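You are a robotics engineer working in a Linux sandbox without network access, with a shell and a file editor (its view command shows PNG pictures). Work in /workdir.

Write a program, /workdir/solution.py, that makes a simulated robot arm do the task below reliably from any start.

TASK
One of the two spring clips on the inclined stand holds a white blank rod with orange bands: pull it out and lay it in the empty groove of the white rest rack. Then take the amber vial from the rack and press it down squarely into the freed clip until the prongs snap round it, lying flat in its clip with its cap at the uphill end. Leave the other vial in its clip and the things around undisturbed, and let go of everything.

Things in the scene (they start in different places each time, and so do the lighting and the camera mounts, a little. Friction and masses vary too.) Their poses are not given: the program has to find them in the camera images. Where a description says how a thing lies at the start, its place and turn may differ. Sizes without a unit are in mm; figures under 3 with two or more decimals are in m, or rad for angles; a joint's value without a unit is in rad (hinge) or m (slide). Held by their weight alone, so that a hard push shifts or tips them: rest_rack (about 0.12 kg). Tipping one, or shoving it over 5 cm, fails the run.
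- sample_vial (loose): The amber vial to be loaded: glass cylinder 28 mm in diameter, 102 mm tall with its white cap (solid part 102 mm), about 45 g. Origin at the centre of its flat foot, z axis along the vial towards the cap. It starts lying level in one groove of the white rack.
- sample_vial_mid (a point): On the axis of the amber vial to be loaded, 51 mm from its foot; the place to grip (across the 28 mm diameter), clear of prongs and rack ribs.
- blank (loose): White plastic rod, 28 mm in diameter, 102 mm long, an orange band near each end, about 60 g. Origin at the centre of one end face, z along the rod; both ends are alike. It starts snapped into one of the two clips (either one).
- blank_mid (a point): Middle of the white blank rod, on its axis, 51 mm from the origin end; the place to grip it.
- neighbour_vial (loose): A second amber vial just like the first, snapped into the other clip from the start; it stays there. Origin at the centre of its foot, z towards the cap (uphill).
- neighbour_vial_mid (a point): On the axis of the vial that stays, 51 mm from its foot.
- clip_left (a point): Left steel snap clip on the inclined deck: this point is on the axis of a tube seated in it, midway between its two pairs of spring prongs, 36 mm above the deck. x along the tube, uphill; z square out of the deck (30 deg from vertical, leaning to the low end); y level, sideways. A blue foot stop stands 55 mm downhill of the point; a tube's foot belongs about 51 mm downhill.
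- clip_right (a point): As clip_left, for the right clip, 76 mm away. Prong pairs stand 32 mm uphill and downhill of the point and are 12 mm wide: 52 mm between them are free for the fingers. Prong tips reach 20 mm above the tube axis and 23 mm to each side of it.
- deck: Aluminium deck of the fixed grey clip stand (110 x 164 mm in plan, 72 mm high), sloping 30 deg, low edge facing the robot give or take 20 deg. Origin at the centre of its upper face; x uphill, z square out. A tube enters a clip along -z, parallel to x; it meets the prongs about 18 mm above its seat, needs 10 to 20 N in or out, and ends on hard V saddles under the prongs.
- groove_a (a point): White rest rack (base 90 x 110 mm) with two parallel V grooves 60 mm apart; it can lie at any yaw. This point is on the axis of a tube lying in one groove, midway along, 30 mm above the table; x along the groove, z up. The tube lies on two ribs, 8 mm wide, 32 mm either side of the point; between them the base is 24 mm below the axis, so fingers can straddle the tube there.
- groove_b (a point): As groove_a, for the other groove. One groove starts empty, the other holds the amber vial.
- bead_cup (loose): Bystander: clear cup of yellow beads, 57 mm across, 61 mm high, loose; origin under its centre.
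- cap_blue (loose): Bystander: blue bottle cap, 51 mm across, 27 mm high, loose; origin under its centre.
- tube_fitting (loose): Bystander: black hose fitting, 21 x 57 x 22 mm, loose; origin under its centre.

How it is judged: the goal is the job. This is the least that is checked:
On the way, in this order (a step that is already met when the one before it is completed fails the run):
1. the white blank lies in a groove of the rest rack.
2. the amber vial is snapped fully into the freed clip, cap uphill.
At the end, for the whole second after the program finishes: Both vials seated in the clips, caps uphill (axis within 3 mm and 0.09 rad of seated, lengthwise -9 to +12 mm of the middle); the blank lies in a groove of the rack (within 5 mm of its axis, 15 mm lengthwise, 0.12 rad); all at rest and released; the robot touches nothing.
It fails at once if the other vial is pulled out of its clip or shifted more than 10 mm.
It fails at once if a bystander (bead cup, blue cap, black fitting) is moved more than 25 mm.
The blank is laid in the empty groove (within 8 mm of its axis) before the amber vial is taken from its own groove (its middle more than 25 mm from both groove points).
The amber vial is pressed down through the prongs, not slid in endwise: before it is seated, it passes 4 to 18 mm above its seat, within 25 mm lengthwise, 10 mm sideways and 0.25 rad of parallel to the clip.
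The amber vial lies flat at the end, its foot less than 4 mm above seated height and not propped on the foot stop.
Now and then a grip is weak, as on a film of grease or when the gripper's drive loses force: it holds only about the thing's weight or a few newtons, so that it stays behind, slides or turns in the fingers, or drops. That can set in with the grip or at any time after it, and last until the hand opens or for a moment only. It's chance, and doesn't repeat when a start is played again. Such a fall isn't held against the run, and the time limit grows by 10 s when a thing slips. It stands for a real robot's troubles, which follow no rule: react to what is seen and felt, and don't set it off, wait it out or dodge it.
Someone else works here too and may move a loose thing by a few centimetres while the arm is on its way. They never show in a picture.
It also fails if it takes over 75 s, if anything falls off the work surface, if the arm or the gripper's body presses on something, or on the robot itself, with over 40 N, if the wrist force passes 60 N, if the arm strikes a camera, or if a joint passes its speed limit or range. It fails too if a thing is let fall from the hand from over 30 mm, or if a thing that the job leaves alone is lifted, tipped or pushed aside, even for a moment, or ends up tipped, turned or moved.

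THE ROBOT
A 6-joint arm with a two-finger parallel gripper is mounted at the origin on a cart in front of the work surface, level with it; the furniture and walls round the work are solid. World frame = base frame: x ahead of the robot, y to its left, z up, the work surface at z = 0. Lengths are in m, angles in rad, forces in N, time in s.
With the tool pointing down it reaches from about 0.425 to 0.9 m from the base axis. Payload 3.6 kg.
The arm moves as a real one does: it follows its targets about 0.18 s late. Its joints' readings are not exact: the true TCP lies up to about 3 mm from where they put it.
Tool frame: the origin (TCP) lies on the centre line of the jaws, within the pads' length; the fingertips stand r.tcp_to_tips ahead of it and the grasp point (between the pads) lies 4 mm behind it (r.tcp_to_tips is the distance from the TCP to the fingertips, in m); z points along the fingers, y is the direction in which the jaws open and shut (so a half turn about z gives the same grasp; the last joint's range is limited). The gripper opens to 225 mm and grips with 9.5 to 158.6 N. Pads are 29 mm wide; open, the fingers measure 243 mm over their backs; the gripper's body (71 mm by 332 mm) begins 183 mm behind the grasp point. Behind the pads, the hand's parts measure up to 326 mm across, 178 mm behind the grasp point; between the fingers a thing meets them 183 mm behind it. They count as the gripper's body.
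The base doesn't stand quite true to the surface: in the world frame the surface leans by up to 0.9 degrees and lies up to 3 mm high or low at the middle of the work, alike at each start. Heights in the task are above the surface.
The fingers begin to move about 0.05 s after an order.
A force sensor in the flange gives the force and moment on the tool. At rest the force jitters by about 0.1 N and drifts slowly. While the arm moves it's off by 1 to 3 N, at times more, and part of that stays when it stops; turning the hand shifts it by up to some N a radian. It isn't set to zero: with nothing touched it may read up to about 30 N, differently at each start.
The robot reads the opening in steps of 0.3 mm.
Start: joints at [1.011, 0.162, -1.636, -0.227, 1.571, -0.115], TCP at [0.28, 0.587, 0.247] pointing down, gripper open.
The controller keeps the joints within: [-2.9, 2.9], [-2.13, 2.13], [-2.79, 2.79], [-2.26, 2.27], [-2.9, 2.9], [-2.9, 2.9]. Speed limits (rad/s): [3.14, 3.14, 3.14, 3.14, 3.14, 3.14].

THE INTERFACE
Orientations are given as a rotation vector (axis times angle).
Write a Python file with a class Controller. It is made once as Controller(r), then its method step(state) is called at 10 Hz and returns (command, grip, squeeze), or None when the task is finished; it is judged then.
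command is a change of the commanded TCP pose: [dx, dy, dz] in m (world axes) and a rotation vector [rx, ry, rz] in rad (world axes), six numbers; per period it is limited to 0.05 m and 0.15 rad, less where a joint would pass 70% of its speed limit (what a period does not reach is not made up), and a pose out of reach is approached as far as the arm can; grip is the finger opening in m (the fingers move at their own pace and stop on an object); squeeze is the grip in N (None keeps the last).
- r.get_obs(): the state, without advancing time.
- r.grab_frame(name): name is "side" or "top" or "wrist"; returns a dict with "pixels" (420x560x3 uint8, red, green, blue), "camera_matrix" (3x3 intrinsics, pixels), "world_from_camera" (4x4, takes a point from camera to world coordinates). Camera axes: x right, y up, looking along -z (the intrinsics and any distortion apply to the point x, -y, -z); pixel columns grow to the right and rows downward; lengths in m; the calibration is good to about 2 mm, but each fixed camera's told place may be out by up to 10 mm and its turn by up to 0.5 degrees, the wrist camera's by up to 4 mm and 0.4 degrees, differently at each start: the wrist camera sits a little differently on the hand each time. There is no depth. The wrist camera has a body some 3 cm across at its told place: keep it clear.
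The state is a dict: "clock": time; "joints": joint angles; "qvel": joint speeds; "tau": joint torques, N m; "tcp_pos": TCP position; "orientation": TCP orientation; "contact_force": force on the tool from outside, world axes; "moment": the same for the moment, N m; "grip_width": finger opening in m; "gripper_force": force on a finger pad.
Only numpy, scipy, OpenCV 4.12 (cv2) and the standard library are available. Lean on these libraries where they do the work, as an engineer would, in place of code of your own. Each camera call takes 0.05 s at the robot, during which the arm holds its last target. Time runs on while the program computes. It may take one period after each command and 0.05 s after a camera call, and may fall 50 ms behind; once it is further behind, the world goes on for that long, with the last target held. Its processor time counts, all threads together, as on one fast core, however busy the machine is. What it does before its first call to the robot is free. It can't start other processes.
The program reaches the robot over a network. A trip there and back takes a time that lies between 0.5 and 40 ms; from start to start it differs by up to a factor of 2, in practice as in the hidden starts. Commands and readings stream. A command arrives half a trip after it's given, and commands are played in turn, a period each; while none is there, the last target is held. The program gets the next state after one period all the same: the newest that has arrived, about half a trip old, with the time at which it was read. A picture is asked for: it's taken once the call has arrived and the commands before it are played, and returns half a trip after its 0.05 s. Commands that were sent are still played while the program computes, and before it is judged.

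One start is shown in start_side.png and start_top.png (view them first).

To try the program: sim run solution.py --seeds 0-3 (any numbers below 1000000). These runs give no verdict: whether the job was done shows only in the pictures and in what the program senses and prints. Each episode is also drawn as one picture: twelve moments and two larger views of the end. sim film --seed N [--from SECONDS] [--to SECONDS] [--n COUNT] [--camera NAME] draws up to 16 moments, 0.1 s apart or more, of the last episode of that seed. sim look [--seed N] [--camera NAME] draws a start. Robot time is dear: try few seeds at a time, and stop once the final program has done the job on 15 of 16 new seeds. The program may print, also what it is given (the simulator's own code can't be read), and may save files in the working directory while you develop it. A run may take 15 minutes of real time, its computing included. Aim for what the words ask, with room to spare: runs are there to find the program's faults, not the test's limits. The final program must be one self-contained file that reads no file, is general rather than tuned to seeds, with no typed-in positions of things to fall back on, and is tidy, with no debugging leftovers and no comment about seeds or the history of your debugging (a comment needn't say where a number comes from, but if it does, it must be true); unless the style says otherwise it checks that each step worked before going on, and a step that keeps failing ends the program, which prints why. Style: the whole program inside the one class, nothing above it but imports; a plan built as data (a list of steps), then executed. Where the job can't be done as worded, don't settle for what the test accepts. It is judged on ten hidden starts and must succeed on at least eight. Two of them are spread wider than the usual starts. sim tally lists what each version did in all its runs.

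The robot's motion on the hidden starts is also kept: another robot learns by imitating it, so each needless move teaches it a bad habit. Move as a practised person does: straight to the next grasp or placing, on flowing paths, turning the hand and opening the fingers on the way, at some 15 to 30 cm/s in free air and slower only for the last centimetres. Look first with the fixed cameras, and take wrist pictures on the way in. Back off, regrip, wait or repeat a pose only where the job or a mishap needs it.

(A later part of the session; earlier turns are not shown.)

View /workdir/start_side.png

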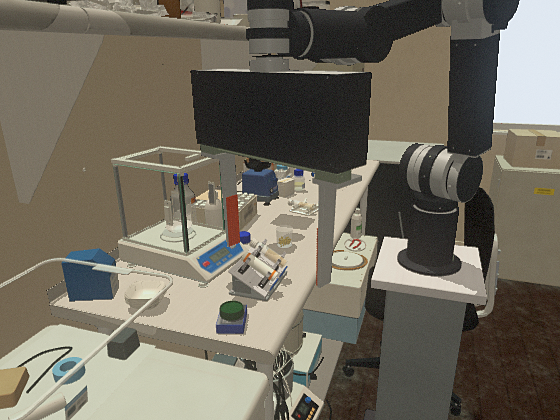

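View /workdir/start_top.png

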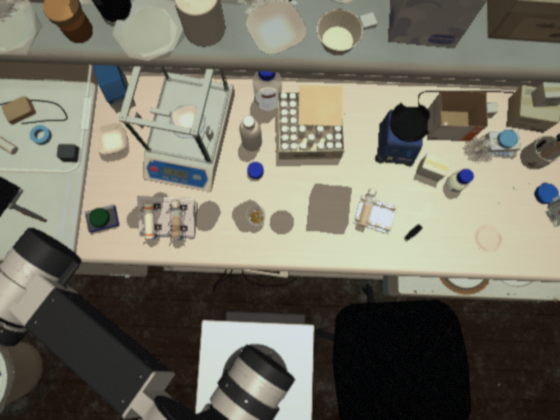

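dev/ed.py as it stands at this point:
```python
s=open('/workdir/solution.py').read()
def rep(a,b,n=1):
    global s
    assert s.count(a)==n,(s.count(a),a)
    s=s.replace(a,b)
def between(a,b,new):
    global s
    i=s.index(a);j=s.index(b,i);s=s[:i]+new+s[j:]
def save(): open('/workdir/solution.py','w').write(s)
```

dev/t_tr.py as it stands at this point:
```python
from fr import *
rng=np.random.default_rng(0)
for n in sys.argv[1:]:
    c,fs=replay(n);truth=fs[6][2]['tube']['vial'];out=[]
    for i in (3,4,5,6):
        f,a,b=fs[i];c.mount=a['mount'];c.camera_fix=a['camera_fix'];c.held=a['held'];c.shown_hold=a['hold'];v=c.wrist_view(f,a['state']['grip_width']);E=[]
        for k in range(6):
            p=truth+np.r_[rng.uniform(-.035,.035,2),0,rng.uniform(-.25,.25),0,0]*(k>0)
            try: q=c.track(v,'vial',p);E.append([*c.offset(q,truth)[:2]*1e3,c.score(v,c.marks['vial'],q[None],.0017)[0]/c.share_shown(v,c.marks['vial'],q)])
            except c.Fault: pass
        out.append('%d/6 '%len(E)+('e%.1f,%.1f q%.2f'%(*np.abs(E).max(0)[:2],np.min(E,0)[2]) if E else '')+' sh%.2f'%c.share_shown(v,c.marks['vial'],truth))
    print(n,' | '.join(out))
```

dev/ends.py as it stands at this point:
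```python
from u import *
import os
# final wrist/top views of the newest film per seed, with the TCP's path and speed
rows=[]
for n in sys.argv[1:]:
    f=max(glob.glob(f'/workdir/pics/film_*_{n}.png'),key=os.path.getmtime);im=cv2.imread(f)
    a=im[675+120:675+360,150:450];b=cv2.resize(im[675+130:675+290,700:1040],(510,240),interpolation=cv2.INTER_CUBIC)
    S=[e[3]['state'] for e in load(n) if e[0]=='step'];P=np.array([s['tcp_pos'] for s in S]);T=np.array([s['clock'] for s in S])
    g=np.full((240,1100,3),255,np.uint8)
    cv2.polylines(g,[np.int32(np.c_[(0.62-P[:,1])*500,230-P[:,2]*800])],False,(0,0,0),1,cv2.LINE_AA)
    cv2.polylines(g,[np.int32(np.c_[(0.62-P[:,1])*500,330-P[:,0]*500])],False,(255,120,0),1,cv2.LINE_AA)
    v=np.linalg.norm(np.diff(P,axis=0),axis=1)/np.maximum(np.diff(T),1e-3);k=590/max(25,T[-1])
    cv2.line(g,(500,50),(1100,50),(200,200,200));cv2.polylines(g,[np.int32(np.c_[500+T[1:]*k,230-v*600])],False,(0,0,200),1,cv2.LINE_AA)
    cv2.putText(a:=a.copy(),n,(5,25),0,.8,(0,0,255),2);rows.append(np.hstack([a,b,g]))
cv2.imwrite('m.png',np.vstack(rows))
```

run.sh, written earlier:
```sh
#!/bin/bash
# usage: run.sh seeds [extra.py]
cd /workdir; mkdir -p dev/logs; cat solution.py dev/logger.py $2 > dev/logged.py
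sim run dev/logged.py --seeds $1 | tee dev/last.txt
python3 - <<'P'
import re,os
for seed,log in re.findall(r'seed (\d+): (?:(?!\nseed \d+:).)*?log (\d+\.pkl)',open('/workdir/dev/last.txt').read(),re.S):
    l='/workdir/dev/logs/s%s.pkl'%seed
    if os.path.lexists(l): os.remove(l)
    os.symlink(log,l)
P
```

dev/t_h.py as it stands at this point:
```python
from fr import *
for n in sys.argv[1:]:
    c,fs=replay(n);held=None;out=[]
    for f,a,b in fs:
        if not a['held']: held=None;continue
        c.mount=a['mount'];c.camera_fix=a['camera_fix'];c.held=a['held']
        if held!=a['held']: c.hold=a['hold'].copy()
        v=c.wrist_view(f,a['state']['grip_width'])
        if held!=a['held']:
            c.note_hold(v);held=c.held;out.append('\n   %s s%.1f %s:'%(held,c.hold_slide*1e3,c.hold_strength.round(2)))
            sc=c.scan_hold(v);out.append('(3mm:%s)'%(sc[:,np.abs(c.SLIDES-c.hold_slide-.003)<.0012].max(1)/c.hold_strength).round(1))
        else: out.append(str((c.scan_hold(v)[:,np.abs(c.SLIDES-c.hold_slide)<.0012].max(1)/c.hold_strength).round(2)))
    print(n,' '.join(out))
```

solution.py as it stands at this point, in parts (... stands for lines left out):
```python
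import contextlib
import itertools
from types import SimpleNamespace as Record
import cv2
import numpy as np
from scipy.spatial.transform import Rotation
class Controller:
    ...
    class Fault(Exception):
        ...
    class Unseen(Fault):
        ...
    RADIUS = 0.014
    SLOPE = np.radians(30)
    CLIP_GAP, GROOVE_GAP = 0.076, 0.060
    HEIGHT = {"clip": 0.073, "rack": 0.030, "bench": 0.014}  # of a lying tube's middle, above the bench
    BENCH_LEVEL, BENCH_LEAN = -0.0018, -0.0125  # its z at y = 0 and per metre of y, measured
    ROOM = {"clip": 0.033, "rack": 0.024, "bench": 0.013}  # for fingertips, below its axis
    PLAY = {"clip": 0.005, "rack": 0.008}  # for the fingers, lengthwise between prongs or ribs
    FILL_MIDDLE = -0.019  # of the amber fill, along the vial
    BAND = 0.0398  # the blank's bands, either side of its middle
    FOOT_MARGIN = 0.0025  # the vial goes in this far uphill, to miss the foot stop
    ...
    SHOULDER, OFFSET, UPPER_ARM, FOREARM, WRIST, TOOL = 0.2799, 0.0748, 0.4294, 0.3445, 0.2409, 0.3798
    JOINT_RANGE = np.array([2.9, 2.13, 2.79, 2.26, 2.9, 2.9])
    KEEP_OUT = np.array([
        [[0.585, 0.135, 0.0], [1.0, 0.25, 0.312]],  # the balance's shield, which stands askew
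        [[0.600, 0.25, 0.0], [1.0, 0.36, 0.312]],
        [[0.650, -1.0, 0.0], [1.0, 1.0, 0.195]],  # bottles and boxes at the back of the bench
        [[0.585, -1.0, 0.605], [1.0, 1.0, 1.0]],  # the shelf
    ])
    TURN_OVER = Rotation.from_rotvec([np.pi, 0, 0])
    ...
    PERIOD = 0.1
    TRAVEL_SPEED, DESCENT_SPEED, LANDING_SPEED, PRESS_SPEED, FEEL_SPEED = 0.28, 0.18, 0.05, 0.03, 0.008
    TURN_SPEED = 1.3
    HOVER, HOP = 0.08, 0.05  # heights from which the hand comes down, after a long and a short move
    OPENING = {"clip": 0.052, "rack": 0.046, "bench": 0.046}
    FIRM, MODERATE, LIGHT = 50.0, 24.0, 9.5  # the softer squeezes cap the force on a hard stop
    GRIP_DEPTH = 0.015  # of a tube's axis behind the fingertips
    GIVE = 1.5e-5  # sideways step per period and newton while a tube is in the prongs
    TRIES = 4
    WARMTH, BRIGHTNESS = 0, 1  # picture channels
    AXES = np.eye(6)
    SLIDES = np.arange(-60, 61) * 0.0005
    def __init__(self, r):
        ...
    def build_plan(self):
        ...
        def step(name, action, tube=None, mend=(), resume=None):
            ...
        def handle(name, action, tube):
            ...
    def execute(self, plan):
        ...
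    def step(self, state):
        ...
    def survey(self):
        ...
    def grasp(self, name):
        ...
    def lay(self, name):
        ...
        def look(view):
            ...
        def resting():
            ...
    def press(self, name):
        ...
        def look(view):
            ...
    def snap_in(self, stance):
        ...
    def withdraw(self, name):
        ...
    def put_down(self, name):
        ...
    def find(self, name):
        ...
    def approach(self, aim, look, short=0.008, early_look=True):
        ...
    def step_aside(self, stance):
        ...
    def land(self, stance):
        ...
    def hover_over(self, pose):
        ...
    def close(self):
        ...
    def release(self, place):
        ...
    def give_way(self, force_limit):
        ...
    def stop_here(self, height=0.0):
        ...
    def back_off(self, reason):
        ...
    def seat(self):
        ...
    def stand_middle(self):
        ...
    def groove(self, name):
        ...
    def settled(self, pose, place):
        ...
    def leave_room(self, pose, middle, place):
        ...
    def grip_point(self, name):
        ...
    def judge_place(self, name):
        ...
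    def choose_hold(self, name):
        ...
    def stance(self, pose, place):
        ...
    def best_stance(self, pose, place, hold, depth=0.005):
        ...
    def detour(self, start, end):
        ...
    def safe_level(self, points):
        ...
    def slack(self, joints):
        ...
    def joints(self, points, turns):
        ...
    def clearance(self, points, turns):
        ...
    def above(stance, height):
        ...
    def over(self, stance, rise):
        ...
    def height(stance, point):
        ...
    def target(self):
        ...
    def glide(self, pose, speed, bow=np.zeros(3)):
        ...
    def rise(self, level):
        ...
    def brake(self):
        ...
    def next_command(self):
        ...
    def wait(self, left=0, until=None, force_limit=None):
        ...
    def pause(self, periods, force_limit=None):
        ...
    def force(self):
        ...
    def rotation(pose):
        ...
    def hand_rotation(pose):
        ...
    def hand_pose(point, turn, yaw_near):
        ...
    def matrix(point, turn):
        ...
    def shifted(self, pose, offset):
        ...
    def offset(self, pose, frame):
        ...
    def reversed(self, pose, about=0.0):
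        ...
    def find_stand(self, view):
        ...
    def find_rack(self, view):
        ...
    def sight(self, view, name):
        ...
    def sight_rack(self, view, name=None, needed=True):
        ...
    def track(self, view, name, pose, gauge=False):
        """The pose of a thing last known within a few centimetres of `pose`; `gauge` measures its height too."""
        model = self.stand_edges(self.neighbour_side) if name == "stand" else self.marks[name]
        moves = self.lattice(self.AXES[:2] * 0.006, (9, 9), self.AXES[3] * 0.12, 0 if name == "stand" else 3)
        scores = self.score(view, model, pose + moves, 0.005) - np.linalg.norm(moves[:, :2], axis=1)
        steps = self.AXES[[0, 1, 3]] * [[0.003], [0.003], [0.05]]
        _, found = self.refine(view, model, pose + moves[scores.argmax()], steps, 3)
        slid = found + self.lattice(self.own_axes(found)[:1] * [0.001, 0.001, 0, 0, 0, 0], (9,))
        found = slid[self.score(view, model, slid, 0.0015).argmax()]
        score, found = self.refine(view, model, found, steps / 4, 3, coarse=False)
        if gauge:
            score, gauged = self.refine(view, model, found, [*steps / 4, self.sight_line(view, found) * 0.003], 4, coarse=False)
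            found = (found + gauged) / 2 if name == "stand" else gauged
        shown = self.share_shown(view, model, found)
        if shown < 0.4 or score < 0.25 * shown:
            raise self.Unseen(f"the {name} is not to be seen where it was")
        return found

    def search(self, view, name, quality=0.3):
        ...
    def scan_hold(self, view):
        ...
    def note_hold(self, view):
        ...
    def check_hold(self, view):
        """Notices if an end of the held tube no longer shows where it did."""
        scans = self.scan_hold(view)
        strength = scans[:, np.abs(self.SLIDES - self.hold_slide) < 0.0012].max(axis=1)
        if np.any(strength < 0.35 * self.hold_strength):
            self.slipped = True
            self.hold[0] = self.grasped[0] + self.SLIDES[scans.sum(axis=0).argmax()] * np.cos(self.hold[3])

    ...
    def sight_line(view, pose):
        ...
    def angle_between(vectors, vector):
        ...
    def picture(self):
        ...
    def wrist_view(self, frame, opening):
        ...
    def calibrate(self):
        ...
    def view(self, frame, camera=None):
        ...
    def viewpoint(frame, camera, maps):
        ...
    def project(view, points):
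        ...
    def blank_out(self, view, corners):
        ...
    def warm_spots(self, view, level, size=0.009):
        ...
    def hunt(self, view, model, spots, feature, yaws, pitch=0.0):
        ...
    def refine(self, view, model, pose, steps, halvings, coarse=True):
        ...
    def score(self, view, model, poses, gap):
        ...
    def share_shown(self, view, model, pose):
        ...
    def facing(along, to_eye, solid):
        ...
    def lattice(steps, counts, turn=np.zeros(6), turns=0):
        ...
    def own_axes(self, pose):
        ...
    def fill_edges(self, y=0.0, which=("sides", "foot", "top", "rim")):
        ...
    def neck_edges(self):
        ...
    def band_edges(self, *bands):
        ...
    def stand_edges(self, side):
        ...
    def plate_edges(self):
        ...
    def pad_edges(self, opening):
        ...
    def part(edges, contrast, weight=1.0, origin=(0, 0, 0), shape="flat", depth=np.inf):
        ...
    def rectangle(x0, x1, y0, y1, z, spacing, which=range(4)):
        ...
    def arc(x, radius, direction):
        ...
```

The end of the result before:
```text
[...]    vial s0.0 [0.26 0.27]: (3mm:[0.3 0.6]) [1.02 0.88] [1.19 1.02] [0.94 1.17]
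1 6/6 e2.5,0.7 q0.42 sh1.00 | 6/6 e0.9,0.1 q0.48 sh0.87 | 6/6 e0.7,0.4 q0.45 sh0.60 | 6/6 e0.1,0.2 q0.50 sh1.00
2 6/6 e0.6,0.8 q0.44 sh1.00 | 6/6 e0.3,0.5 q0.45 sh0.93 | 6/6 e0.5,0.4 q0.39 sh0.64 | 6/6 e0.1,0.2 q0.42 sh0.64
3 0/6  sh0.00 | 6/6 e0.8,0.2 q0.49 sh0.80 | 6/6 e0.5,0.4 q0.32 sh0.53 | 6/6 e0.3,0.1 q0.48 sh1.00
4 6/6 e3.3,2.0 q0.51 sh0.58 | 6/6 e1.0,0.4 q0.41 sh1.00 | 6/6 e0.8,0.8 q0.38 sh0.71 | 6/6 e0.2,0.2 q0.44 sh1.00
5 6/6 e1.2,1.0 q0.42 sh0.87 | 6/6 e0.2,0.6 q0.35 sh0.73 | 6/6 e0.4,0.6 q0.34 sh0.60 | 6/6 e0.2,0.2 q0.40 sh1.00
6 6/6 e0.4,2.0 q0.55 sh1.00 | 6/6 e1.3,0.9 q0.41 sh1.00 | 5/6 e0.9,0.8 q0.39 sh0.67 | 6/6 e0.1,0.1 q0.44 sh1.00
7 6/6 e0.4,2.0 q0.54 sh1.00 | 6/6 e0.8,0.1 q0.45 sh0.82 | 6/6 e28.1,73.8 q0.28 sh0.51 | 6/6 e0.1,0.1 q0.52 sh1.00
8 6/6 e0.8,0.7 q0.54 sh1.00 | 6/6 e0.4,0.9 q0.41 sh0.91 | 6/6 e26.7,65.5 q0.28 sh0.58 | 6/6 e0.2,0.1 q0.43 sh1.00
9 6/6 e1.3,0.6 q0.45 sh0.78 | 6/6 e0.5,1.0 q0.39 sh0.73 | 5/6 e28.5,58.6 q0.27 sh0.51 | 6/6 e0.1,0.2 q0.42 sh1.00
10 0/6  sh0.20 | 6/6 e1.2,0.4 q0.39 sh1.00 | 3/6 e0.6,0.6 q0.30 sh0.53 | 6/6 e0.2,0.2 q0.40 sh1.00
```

```bash
cd /workdir/dev; python3 - <<'E'
from ed import *
rep('''        if np.any(strength < 0.35 * self.hold_strength):
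            self.slipped = True
            self.hold[0] = self.grasped[0] + self.SLIDES[scans.sum(axis=0).argmax()] * np.cos(self.hold[3])
''','''        both = scans.sum(axis=0)
        if np.any(strength < 0.35 * self.hold_strength) or both.max() > 1.4 * strength.sum():
            self.slipped = True
            self.hold[0] = self.grasped[0] + self.SLIDES[both.argmax()] * np.cos(self.hold[3])
''')
rep('''        if shown < 0.4 or score < 0.25 * shown:
''','''        moved = np.linalg.norm(found[:2] - pose[:2]) > 0.012
        if shown < 0.4 or score < max(0.25 * shown, 0.2 * moved):
''')
save()
s=open('t_h.py').read().replace("else: out.append(str(","else: c.slipped=False;c.check_hold(v);out.append('SLIP'*c.slipped+str(");open('t_h.py','w').write(s)
E
python3 t_h.py 1 2 3 4 5 6 7 8 9 10 | grep -c SLIP; python3 t_tr.py 7 8 9 10; cd ..; dev/run.sh 11-14; cd dev; python3 ends.py 11 12 13 14
```

View /workdir/dev/m.png

```text
0
7 6/6 e0.4,1.9 q0.54 sh1.00 | 6/6 e0.7,0.2 q0.45 sh0.82 | 3/6 e28.3,73.7 q0.30 sh0.51 | 6/6 e0.1,0.1 q0.52 sh1.00
8 6/6 e0.7,0.7 q0.54 sh1.00 | 6/6 e0.4,0.9 q0.41 sh0.91 | 4/6 e0.8,0.8 q0.35 sh0.58 | 6/6 e0.2,0.1 q0.43 sh1.00
9 6/6 e1.3,0.7 q0.45 sh0.78 | 6/6 e0.3,0.9 q0.39 sh0.73 | 3/6 e28.5,58.7 q0.27 sh0.51 | 6/6 e0.1,0.1 q0.42 sh1.00
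10 0/6  sh0.20 | 6/6 e1.1,0.4 q0.39 sh1.00 | 2/6 e0.4,0.7 q0.36 sh0.53 | 6/6 e0.1,0.2 q0.40 sh1.00
seed 11: ran (17.7 s, 0.21 s of it while the program computed)
  peaks (forces smoothed over 0.04 s; joint_speed as a share of its limit): {'wrist_N': 15.98, 'joint_speed': 0.31}
  printed:
    log 1799222191949.pkl
    Done: the blank lies in the rack and the vial is seated in the clip.
seed 12: ran (33.64 s, 0.25 s of it while the program computed)
  peaks (forces smoothed over 0.04 s; joint_speed as a share of its limit): {'wrist_N': 23.9, 'joint_speed': 0.59}
  printed:
    log 1799222191639.pkl
    10.5 s: could not lay the blank in the rack: it does not lie true in the groove
    19.1 s: could not press the vial into the clip: it has shifted in the fingers
    Done: the blank lies in the rack and the vial is seated in the clip.
seed 13: ran (21.42 s, 0.12 s of it while the program computed)
  peaks (forces smoothed over 0.04 s; joint_speed as a share of its limit): {'wrist_N': 16.06, 'joint_speed': 0.3}
  printed:
    log 1799222192136.pkl
    Done: the blank lies in the rack and the vial is seated in the clip.
seed 14: ran (20.46 s, 0.12 s of it while the program computed)
  peaks (forces smoothed over 0.04 s; joint_speed as a share of its limit): {'wrist_N': 23.65, 'joint_speed': 0.36}
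  printed:
    log 1799222192260.pkl
    10.4 s: could not lay the blank in the rack: it does not lie true in the groove
    Done: the blank lies in the rack and the vial is seated in the clip.
seed 11 drawn, picture: /workdir/pics/film_19_11.png
seed 12 drawn, picture: /workdir/pics/film_19_12.png
seed 13 drawn, picture: /workdir/pics/film_19_13.png
seed 14 drawn, picture: /workdir/pics/film_19_14.png
4 run
```

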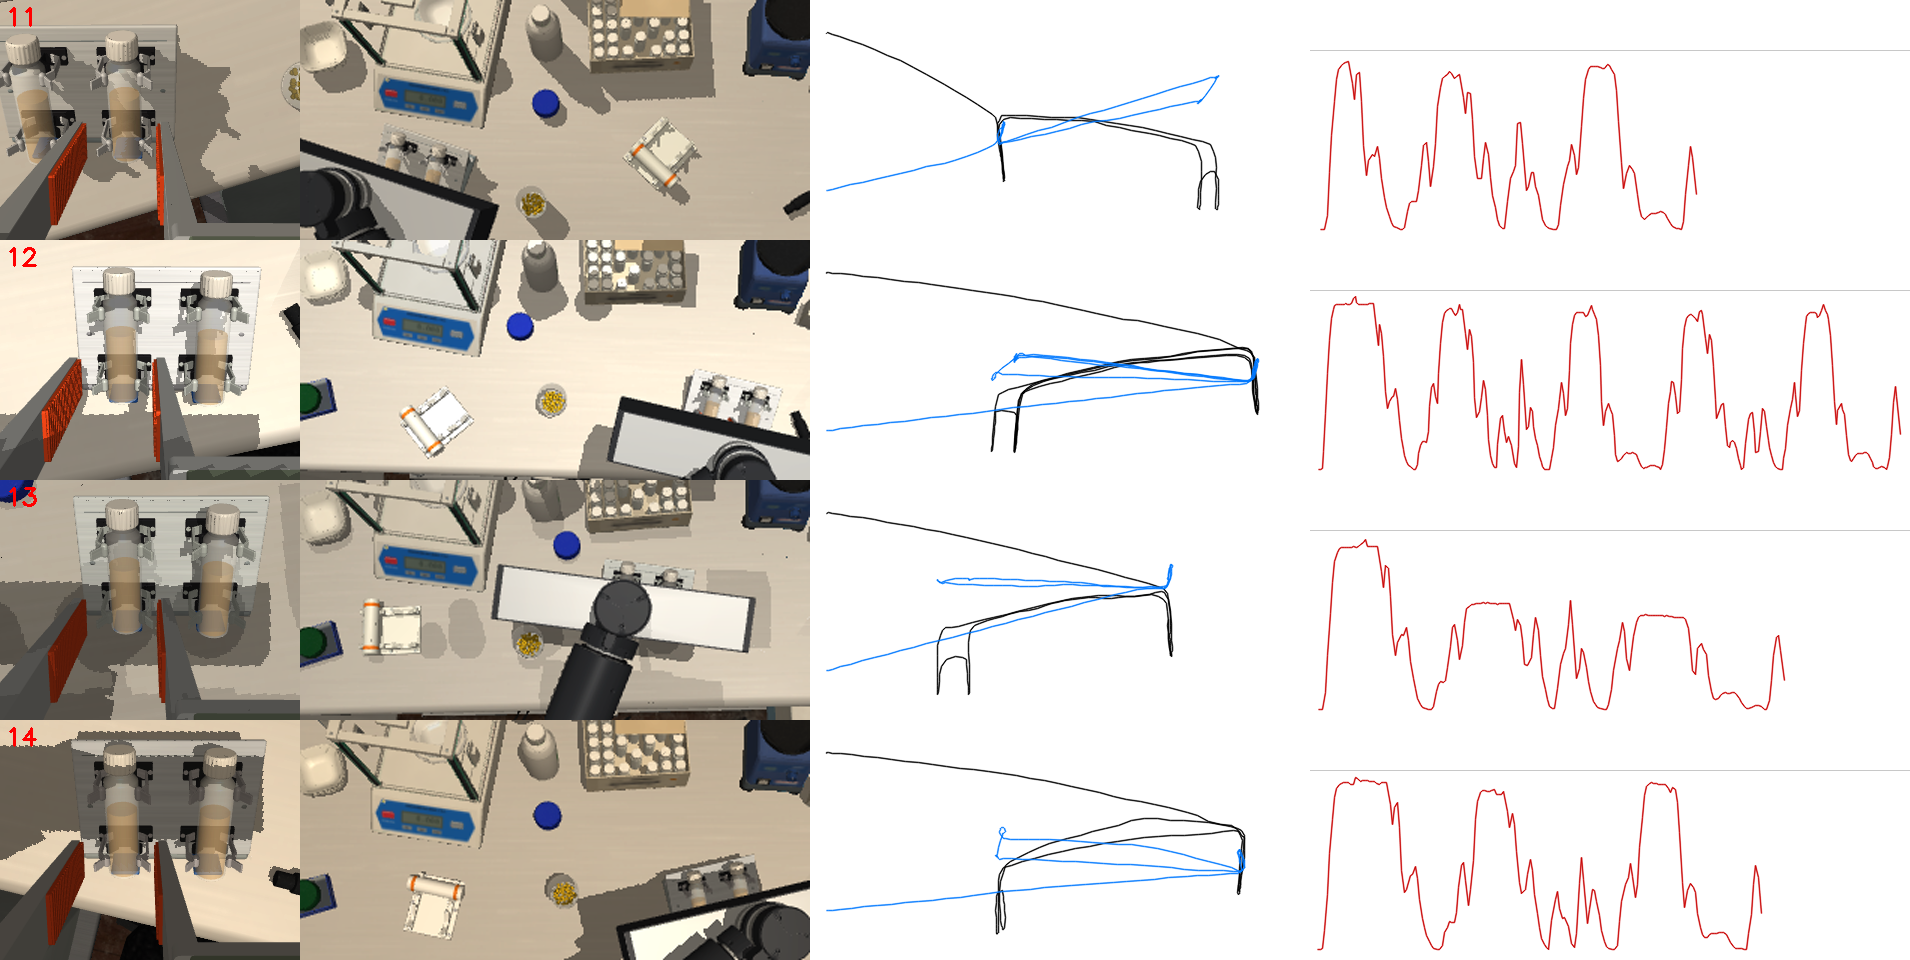

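```bash
cd /workdir && cat -n solution.py | sed -n 1,420p
```

```bash
cd /workdir && cat -n solution.py | sed -n '421,$p'
```

```bash
cd /workdir/dev && ls . logs; for f in run.sh logger.py u.py show.py fr.py ends.py t_h.py t_tr.py ed.py x1.py; do echo "=== $f"; cat $f; done; sim tally
```

```text
     1	import contextlib
     2	import itertools
     3	from types import SimpleNamespace as Record
     4	
     5	import cv2
     6	import numpy as np
     7	from scipy.spatial.transform import Rotation
     8	
     9	
    10	class Controller:
    11	    """Moves the blank from its clip to the rest rack, then snaps the amber vial into that clip.
    12	
    13	    A thing's pose is (x, y, z, yaw, pitch, roll), with positive pitch raising its x axis; a tube's
    14	    frame sits at its middle, x towards the cap. The hand's frame is the tool frame turned over, so
    15	    that z runs up the fingers; its pose is (x, y, z, yaw, tilt about world x, tilt about world y).
    16	    Things are found by matching models of their colour edges to the pictures.
    17	    """
    18	
    19	    class Fault(Exception):
    20	        """A step did not work."""
    21	
    22	    class Unseen(Fault):
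    23	        """A picture does not show what it should."""
    24	
    25	    # The parts.
    26	    RADIUS = 0.014
    27	    SLOPE = np.radians(30)
    28	    CLIP_GAP, GROOVE_GAP = 0.076, 0.060
    29	    HEIGHT = {"clip": 0.073, "rack": 0.030, "bench": 0.014}  # of a lying tube's middle, above the bench
    30	    BENCH_LEVEL, BENCH_LEAN = -0.0018, -0.0125  # its z at y = 0 and per metre of y, measured
    31	    ROOM = {"clip": 0.033, "rack": 0.024, "bench": 0.013}  # for fingertips, below its axis
    32	    PLAY = {"clip": 0.005, "rack": 0.008}  # for the fingers, lengthwise between prongs or ribs
    33	    FILL_MIDDLE = -0.019  # of the amber fill, along the vial
    34	    BAND = 0.0398  # the blank's bands, either side of its middle
    35	    FOOT_MARGIN = 0.0025  # the vial goes in this far uphill, to miss the foot stop
    36	
    37	    # The arm's links and limits, and the furniture that the wide hand has to keep out of.
    38	    SHOULDER, OFFSET, UPPER_ARM, FOREARM, WRIST, TOOL = 0.2799, 0.0748, 0.4294, 0.3445, 0.2409, 0.3798
    39	    JOINT_RANGE = np.array([2.9, 2.13, 2.79, 2.26, 2.9, 2.9])
    40	    KEEP_OUT = np.array([
    41	        [[0.585, 0.135, 0.0], [1.0, 0.25, 0.312]],  # the balance's shield, which stands askew
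    42	        [[0.600, 0.25, 0.0], [1.0, 0.36, 0.312]],
    43	        [[0.650, -1.0, 0.0], [1.0, 1.0, 0.195]],  # bottles and boxes at the back of the bench
    44	        [[0.585, -1.0, 0.605], [1.0, 1.0, 1.0]],  # the shelf
    45	    ])
    46	    TURN_OVER = Rotation.from_rotvec([np.pi, 0, 0])
    47	
    48	    # Motion and grip.
    49	    PERIOD = 0.1
    50	    TRAVEL_SPEED, DESCENT_SPEED, LANDING_SPEED, PRESS_SPEED, FEEL_SPEED = 0.28, 0.18, 0.05, 0.03, 0.008
    51	    TURN_SPEED = 1.3
    52	    HOVER, HOP = 0.08, 0.05  # heights from which the hand comes down, after a long and a short move
    53	    OPENING = {"clip": 0.052, "rack": 0.046, "bench": 0.046}
    54	    FIRM, MODERATE, LIGHT = 50.0, 24.0, 9.5  # the softer squeezes cap the force on a hard stop
    55	    GRIP_DEPTH = 0.015  # of a tube's axis behind the fingertips
    56	    GIVE = 1.5e-5  # sideways step per period and newton while a tube is in the prongs
    57	    TRIES = 4
    58	
    59	    WARMTH, BRIGHTNESS = 0, 1  # picture channels
    60	    AXES = np.eye(6)
    61	    SLIDES = np.arange(-60, 61) * 0.0005
    62	
    63	    def __init__(self, r):
    64	        cv2.setNumThreads(1)
    65	        self.r = r
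    66	        self.tips = r.tcp_to_tips
    67	        levels = np.arange(256, dtype=np.float32)  # the cameras compress highlights, and with them the hues
    68	        self.tones = np.minimum(levels, 150) + 112 * np.arctanh(np.maximum(levels - 150, 0) / 112)
    69	        self.marks = {"blank": [self.band_edges(-self.BAND, self.BAND)], "vial": [self.fill_edges()]}
    70	        self.ends = {"blank": [self.band_edges(-self.BAND), self.band_edges(self.BAND)],
    71	                     "vial": [self.fill_edges(which=["foot"]), self.fill_edges(which=["top", "rim"])]}
    72	        self.hull = np.vstack([
    73	            list(itertools.product((-0.036, 0.036), np.linspace(-0.166, 0.166, 7), (0.18, 0.25, 0.315))),
    74	            list(itertools.product((0.105,), (-0.04, -0.008), (0.268, 0.302))),
    75	            [(0.05 * np.cos(a), 0.05 * np.sin(a), 0.45) for a in np.arange(8) * np.pi / 4],
    76	        ])
    77	        self.state = r.get_obs()
    78	        self.command = self.hand_pose(self.state["tcp_pos"], Rotation.from_rotvec(self.state["orientation"]) * self.TURN_OVER,
    79	                                      self.state["joints"][0] - self.state["joints"][5])
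    80	        self.queue = np.zeros((0, 6))  # pose changes still to be sent, one per period
    81	        self.up = np.array([0.0, 0.0, 1.0])  # the way out from where the hand last went in
    82	        self.floor = 0.0  # the height at which it went in
    83	        self.grip, self.squeeze = self.state["grip_width"], self.FIRM
    84	        self.forces = []
    85	        self.tare = np.zeros(3)
    86	        self.held = None  # the name of the tube in the hand
    87	        self.hold = np.zeros(6)  # its pose in the hand's frame
    88	        self.slipped = False
    89	        self.lost = False  # whether the tube being worked on has to be looked for
    90	        self.pulled = False  # whether the blank has been touched yet
    91	        self.tube = {}  # the pose of each tube where it last lay
    92	        self.place = {"blank": "clip", "vial": "rack"}
    93	        self.finished = set()  # the tubes that are where they belong
    94	        self.script = self.execute(self.build_plan())
    95	
    96	    # ------------------------------------------------------------------ the plan
    97	
    98	    def build_plan(self):
    99	        """The steps: what each does, the steps that mend its failure, and where to take up again."""
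   100	        def step(name, action, tube=None, mend=(), resume=None):
   101	            return Record(name=name, action=action, tube=tube, mend=list(mend), resume=resume)
   102	
   103	        def handle(name, action, tube):
   104	            mend = [step(f"put the {tube} down", self.put_down, tube), step(f"find the {tube}", self.find, tube)]
   105	            return step(name, action, tube, mend, f"grasp the {tube}")
   106	
   107	        return [
   108	            step("survey the bench", self.survey),
   109	            handle("grasp the blank", self.grasp, "blank"),
   110	            handle("lay the blank in the rack", self.lay, "blank"),
   111	            handle("grasp the vial", self.grasp, "vial"),
   112	            handle("press the vial into the clip", self.press, "vial"),
   113	            handle("leave the vial seated", self.withdraw, "vial"),
   114	        ]
   115	
   116	    def execute(self, plan):
   117	        names = [step.name for step in plan]
   118	        failures = {}
   119	        todo = list(plan)
   120	        while todo:
   121	            step = todo.pop(0)
   122	            if step.tube in self.finished:
   123	                continue
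   124	            try:
   125	                yield from step.action(step.tube) if step.tube else step.action()
   126	            except self.Fault as fault:
   127	                self.brake()
   128	                self.lost = True
   129	                failures[step.name] = failures.get(step.name, 0) + 1
   130	                print(f"{self.state['clock']:.1f} s: could not {step.name}: {fault}")
   131	                if failures[step.name] >= self.TRIES:
   132	                    print(f"Giving up: failed {self.TRIES} times to {step.name}.")
   133	                    return
   134	                todo = step.mend + plan[names.index(step.resume):] if step.resume else [step] + todo
   135	        print("Done: the blank lies in the rack and the vial is seated in the clip.")
   136	
   137	    def step(self, state):
   138	        self.state = state
   139	        self.forces = self.forces[-2:] + [state["contact_force"]]
   140	        try:
   141	            next(self.script)
   142	        except StopIteration:
   143	            return None
   144	        return self.next_command(), self.grip, self.squeeze
   145	
   146	    # ------------------------------------------------------------------ the steps
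   147	
   148	    def survey(self):
   149	        """Finds the stand and the rack from above, and the wrist camera's true place on the hand."""
   150	        self.calibrate()
   151	        top = self.view(self.r.grab_frame("top"))
   152	        self.find_stand(top)
   153	        self.find_rack(top)
   154	        self.choose_hold("vial")
   155	        yield
   156	
   157	    def grasp(self, name):
   158	        """Takes hold of a tube and, if it is in the clip, pulls it out of the prongs."""
   159	        place = self.place[name]
   160	        self.choose_hold(name)
   161	        self.grip = self.OPENING[place]
   162	        stance = yield from self.approach(lambda: self.stance(self.grip_point(name), place),
   163	                                          lambda view: self.sight(view, name))
   164	        yield from self.land(stance)
   165	        if self.force() @ stance.up > 6.0:
   166	            yield from self.back_off("the fingers landed on something")
   167	        yield from self.close()
   168	        self.held, self.slipped, self.pulled = name, False, True
   169	        self.hold[:3] = self.hand_rotation(self.command).inv().apply(self.tube[name][:3] - self.state["tcp_pos"]) * [1, 0, 1]
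   170	        if place == "clip":
   171	            sideways = self.rotation(self.clip).apply([0, 1, 0])
   172	            self.clip[:3] += sideways * ((self.state["tcp_pos"] - self.clip[:3]) @ sideways)
   173	        self.glide(self.above(stance, 0.025 if place == "clip" else 0.008), self.LANDING_SPEED)
   174	        self.note_hold((yield from self.picture()))
   175	        while len(self.queue) > 2:
   176	            yield from self.give_way(40.0) if place == "clip" else self.pause(1)
   177	
   178	    def lay(self, name):
   179	        """Lays the held tube in its groove and checks that it lies true."""
   180	        def look(view):
   181	            self.check_hold(view)
   182	            self.sight_rack(view)
   183	
   184	        def resting():
   185	            return self.leave_room(self.groove(name), self.groove(name), "rack")
   186	
   187	        stance = yield from self.approach(lambda: self.stance(resting(), "rack"), look)
   188	        yield from self.land(stance)
   189	        self.tube[name] = resting()
   190	        yield from self.release("rack")
   191	        self.place[name] = "bench"
   192	        self.rise(self.floor + self.HOP)
   193	        yield from self.wait(left=3)
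   194	        view = yield from self.picture()
   195	        self.sight_rack(view, needed=False)
   196	        self.tube[name] = self.track(view, name, self.tube[name], gauge=name == "blank")
   197	        self.judge_place(name)
   198	        if self.place[name] != "rack" or name == "blank" and name not in self.finished:
   199	            raise self.Fault("it does not lie true in the groove")
   200	        self.lost = False
   201	
   202	    def press(self, name):
   203	        """Presses the vial through the prongs until it is felt to rest on the saddles."""
   204	        def look(view):
   205	            self.check_hold(view)
   206	            if self.slipped:
   207	                raise self.Fault("it has shifted in the fingers")
   208	            if self.squeeze == self.FIRM and self.state["gripper_force"] < self.LIGHT:
   209	                raise self.Fault("the grip has lost its force")
   210	
   211	        seat = self.leave_room(self.seat(), self.clip, "clip")
   212	        if not 0 < self.offset(seat, self.clip)[0] < 0.008:
   213	            raise self.Fault("it is held too far from its middle")
   214	        self.rise(self.floor + self.HOVER)
   215	        yield from self.wait(left=4)
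   216	        look((yield from self.picture()))
   217	        stance = yield from self.approach(lambda: self.stance(seat, "clip"), look, short=0.03, early_look=False)
   218	        yield from self.wait(left=1, force_limit=15.0)
   219	        self.tube[name], self.squeeze = seat, self.MODERATE
   220	        try:
   221	            yield from self.snap_in(stance)
   222	            look((yield from self.picture()))
   223	        except self.Fault:
   224	            self.squeeze = self.FIRM  # a vial let go on the prongs' tips would slide off the stand
   225	            raise
   226	
   227	    def snap_in(self, stance):
   228	        """The push rises as the prongs part, falls away as they close, and rises again on the saddles."""
   229	        self.glide(self.above(stance, 0.001), self.PRESS_SPEED)
   230	        peak, snapped, feeling = 0.0, False, False
   231	        while len(self.queue):
   232	            yield from self.give_way(35.0)
   233	            push, height = self.force() @ self.up, self.height(stance, self.state["tcp_pos"])
   234	            if snapped and push > 5.0 and height < 0.006:
   235	                return self.stop_here()
   236	            peak = max(peak, push)
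   237	            if not snapped and height < 0.014 and push < min(0.5 * peak, peak - 3.0):
   238	                snapped, self.squeeze = True, self.LIGHT
   239	            if snapped and not feeling and len(self.queue) <= 1:
   240	                feeling = True
   241	                self.glide(self.above(stance, -0.006), self.FEEL_SPEED)
   242	        raise self.Fault("no seat was felt" if snapped else "the prongs did not snap")
   243	
   244	    def withdraw(self, name):
   245	        yield from self.release("clip")
   246	        self.rise(self.floor + self.HOP)
   247	        yield from self.wait()
   248	        self.tube[name] = self.track((yield from self.picture()), name, self.seat())
   249	        self.judge_place(name)
   250	        if name not in self.finished:
   251	            raise self.Fault("it does not lie flat in the clip")
   252	
   253	    def put_down(self, name):
   254	        """Lays a tube that is still in the hand in the rack, where it can be taken afresh."""
   255	        if self.held:
   256	            yield from self.lay(name)
   257	
   258	    def find(self, name):
   259	        """Looks for a tube that was left behind or dropped, until it is seen lying still."""
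   260	        if not self.lost:
   261	            return
   262	        yield from self.release("bench")
   263	        self.rise(self.floor + self.HOP)
   264	        vantages = [self.stand_middle(), (self.stand_middle() + self.rack) / 2, self.rack]
   265	        vantages = [self.command] + sorted(vantages, key=lambda pose: abs(pose[1] - self.command[1]))
   266	        last = None
   267	        for _ in range(20):
   268	            yield from self.wait()
   269	            view = yield from self.picture()
   270	            pose = self.search(view, name)
   271	            if pose is None:
   272	                if not vantages:
   273	                    break
   274	                spot = self.search(self.view(self.r.grab_frame("top")), name, 0.42) if len(vantages) % 2 == 0 else None
   275	                vantage = vantages.pop(0)
   276	                yield from self.hover_over(vantage if spot is None else spot)
   277	            elif last is not None and np.linalg.norm(pose[:2] - last[:2]) < 0.002:
   278	                self.tube[name], self.place[name] = pose, "bench"
   279	                self.sight_rack(view, needed=False)
   280	                self.judge_place(name)
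   281	                return
   282	            last = pose
   283	        raise self.Fault("it is nowhere to be seen at rest")
   284	
   285	    # ------------------------------------------------------------------ handling
   286	
   287	    def approach(self, aim, look, short=0.008, early_look=True):
   288	        """Rises, crosses over and starts down in one sweep, steered by wrist pictures on the way.
   289	
   290	        aim() gives the stance to go to and look(view) updates what aim() relies on. Returns the
   291	        stance with the hand still on its way to a point `short` above it.
   292	        """
   293	        stance = aim()
   294	        away = stance.pose - self.target()
   295	        near = np.hypot(*away[:2]) < 0.09 and abs(away[3]) < 0.3
   296	        level = self.floor + self.HOP if near else max(self.floor + self.HOVER, self.safe_level(self.target()))
   297	        hover = self.HOP if near else max(self.HOVER, self.safe_level(stance.pose) - stance.pose[2])
   298	        self.rise(level)
   299	        yield from self.wait(until=lambda: self.command[2] > level - 0.022)
   300	        end = self.over(stance, hover)
   301	        self.glide(end, self.TRAVEL_SPEED, np.zeros(3) if near else self.detour(self.target(), end))
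   302	        if early_look and not near:
   303	            yield from self.wait(left=6)
   304	            view = yield from self.picture()
   305	            with contextlib.suppress(self.Unseen):
   306	                look(view)
   307	            stance = aim()
   308	            self.glide(self.over(stance, hover), self.TRAVEL_SPEED)
   309	        for _ in range(self.TRIES):
   310	            yield from self.wait(left=1 if near else 2)
   311	            self.up, self.floor = stance.up, stance.pose[2]
   312	            short = max(short, 0.025) if self.held and self.slipped else short
   313	            self.glide(self.above(stance, short), self.DESCENT_SPEED)
   314	            yield from self.wait(until=lambda: self.height(stance, self.command) < (0.045 if near else 0.065))
   315	            view = yield from self.picture()
   316	            self.tare = np.mean(self.forces, axis=0)
   317	            before = stance
   318	            try:
   319	                look(view)
   320	            except self.Unseen:
   321	                before = None
   322	                yield from self.step_aside(stance)
   323	                look((yield from self.picture()))
   324	            stance = aim()
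   325	            if before and np.all(np.abs(stance.pose - before.pose) < [0.006, 0.006, 0.006, 0.1, 0.1, 0.1]):
   326	                self.glide(self.above(stance, short), self.DESCENT_SPEED)
   327	                return stance
   328	            self.brake()
   329	            self.glide(self.over(stance, self.HOP), self.TRAVEL_SPEED)
   330	        raise self.Fault("its place keeps changing")
   331	
   332	    def step_aside(self, stance):
   333	        """Backs up and to one side, to see what the fingers hide."""
   334	        self.brake()
   335	        poses = self.over(stance, self.HOVER) + np.outer([0.05, 0.025, 0.0], self.own_axes(self.rack)[1] * self.free_side)
   336	        turns = self.hand_rotation(poses)
   337	        free = (self.clearance(poses[:, :3], turns) > 0.005) & (self.slack(self.joints(poses[:, :3], turns)) > 0.02)
   338	        self.glide(poses[free.argmax() if free.any() else -1], self.DESCENT_SPEED)
   339	        yield from self.wait()
   340	
   341	    def land(self, stance):
   342	        """Covers the last of the way slowly, until the hand is all but there or feels a touch."""
   343	        yield from self.wait(left=2, force_limit=15.0)
   344	        self.glide(stance.pose, self.LANDING_SPEED)
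   345	        for _ in range(len(self.queue) + 5):
   346	            yield from self.pause(1)
   347	            height = self.height(stance, self.state["tcp_pos"])
   348	            if self.held and height < 0.025:
   349	                self.squeeze = self.LIGHT
   350	            if self.force() @ stance.up > 6.0:
   351	                return self.stop_here()
   352	            if not len(self.queue) and height < 0.003:
   353	                return
   354	
   355	    def hover_over(self, pose):
   356	        """Moves the upright hand to where the wrist camera has a wide view round a point."""
   357	        self.rise(self.HEIGHT["clip"] + self.HOVER)
   358	        yield from self.wait(left=3)
   359	        self.glide(np.r_[0.42, pose[1] - 0.1 * np.sign(pose[1]), 0.18, 0, 0, 0], self.TRAVEL_SPEED)
   360	        self.up = np.array([0.0, 0.0, 1.0])
   361	
   362	    def close(self):
   363	        self.grip, self.squeeze = 0.0, self.FIRM
   364	        for _ in range(7):
   365	            yield
   366	            if self.state["gripper_force"] > 0.6 * self.FIRM:
   367	                break
   368	        if abs(self.state["grip_width"] - 2 * self.RADIUS) > 0.004:
   369	            raise self.Fault(f"the fingers closed to {self.state['grip_width'] * 1000:.0f} mm")
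   370	        if self.state["gripper_force"] <= 0.6 * self.FIRM:
   371	            raise self.Fault("the grip has no force")
   372	
   373	    def release(self, place):
   374	        self.held = None
   375	        self.grip = self.OPENING[place]
   376	        for _ in range(10):
   377	            yield
   378	            if self.state["grip_width"] > 2 * self.RADIUS + 0.001:
   379	                return
   380	        raise self.Fault("the fingers do not open")
   381	
   382	    def give_way(self, force_limit):
   383	        """One period of motion, yielding to the clip's sideways push."""
   384	        sideways = self.rotation(self.clip).apply([0, 1, 0])
   385	        self.queue[0, :3] += sideways * self.GIVE * (self.force() @ sideways)
   386	        yield from self.pause(1, force_limit)
   387	
   388	    def stop_here(self, height=0.0):
   389	        """Drops the queued motion and takes the target back at once to where the hand has got to."""
   390	        ahead = (self.state["tcp_pos"] - self.command[:3]) @ self.up + height
   391	        self.queue = np.array([np.r_[self.up * max(ahead, 0.0), 0, 0, 0]])
   392	
   393	    def back_off(self, reason):
   394	        self.stop_here(0.002)
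   395	        yield from self.wait()
   396	        raise self.Fault(reason)
   397	
   398	    # ------------------------------------------------------------------ places
   399	
   400	    def seat(self):
   401	        return self.shifted(self.clip, [self.FOOT_MARGIN, 0, 0])
   402	
   403	    def stand_middle(self):
   404	        return self.shifted(self.clip, [0, self.neighbour_side * self.CLIP_GAP / 2, 0])
   405	
   406	    def groove(self, name):
   407	        side = self.free_side if name == "blank" else -self.free_side
   408	        return self.shifted(self.rack, [0, side * self.GROOVE_GAP / 2, 0])
   409	
   410	    def settled(self, pose, place):
   411	        """The pose at the height at which a tube lies in such a place."""
   412	        return np.r_[pose[:2], self.HEIGHT[place] + self.BENCH_LEVEL + self.BENCH_LEAN * pose[1], pose[3:]]
   413	
   414	    def leave_room(self, pose, middle, place):
   415	        """A tube's pose, slid lengthwise as needed to keep the fingers between the prongs or ribs."""
   416	        fingers = self.offset(pose, middle)[0] - self.hold[0] * np.cos(self.hold[3])
   417	        return self.shifted(pose, [np.clip(fingers, -self.PLAY[place], self.PLAY[place]) - fingers, 0, 0])
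   418	
   419	    def grip_point(self, name):
   420	        pose, place = self.tube[name], self.place[name]
```

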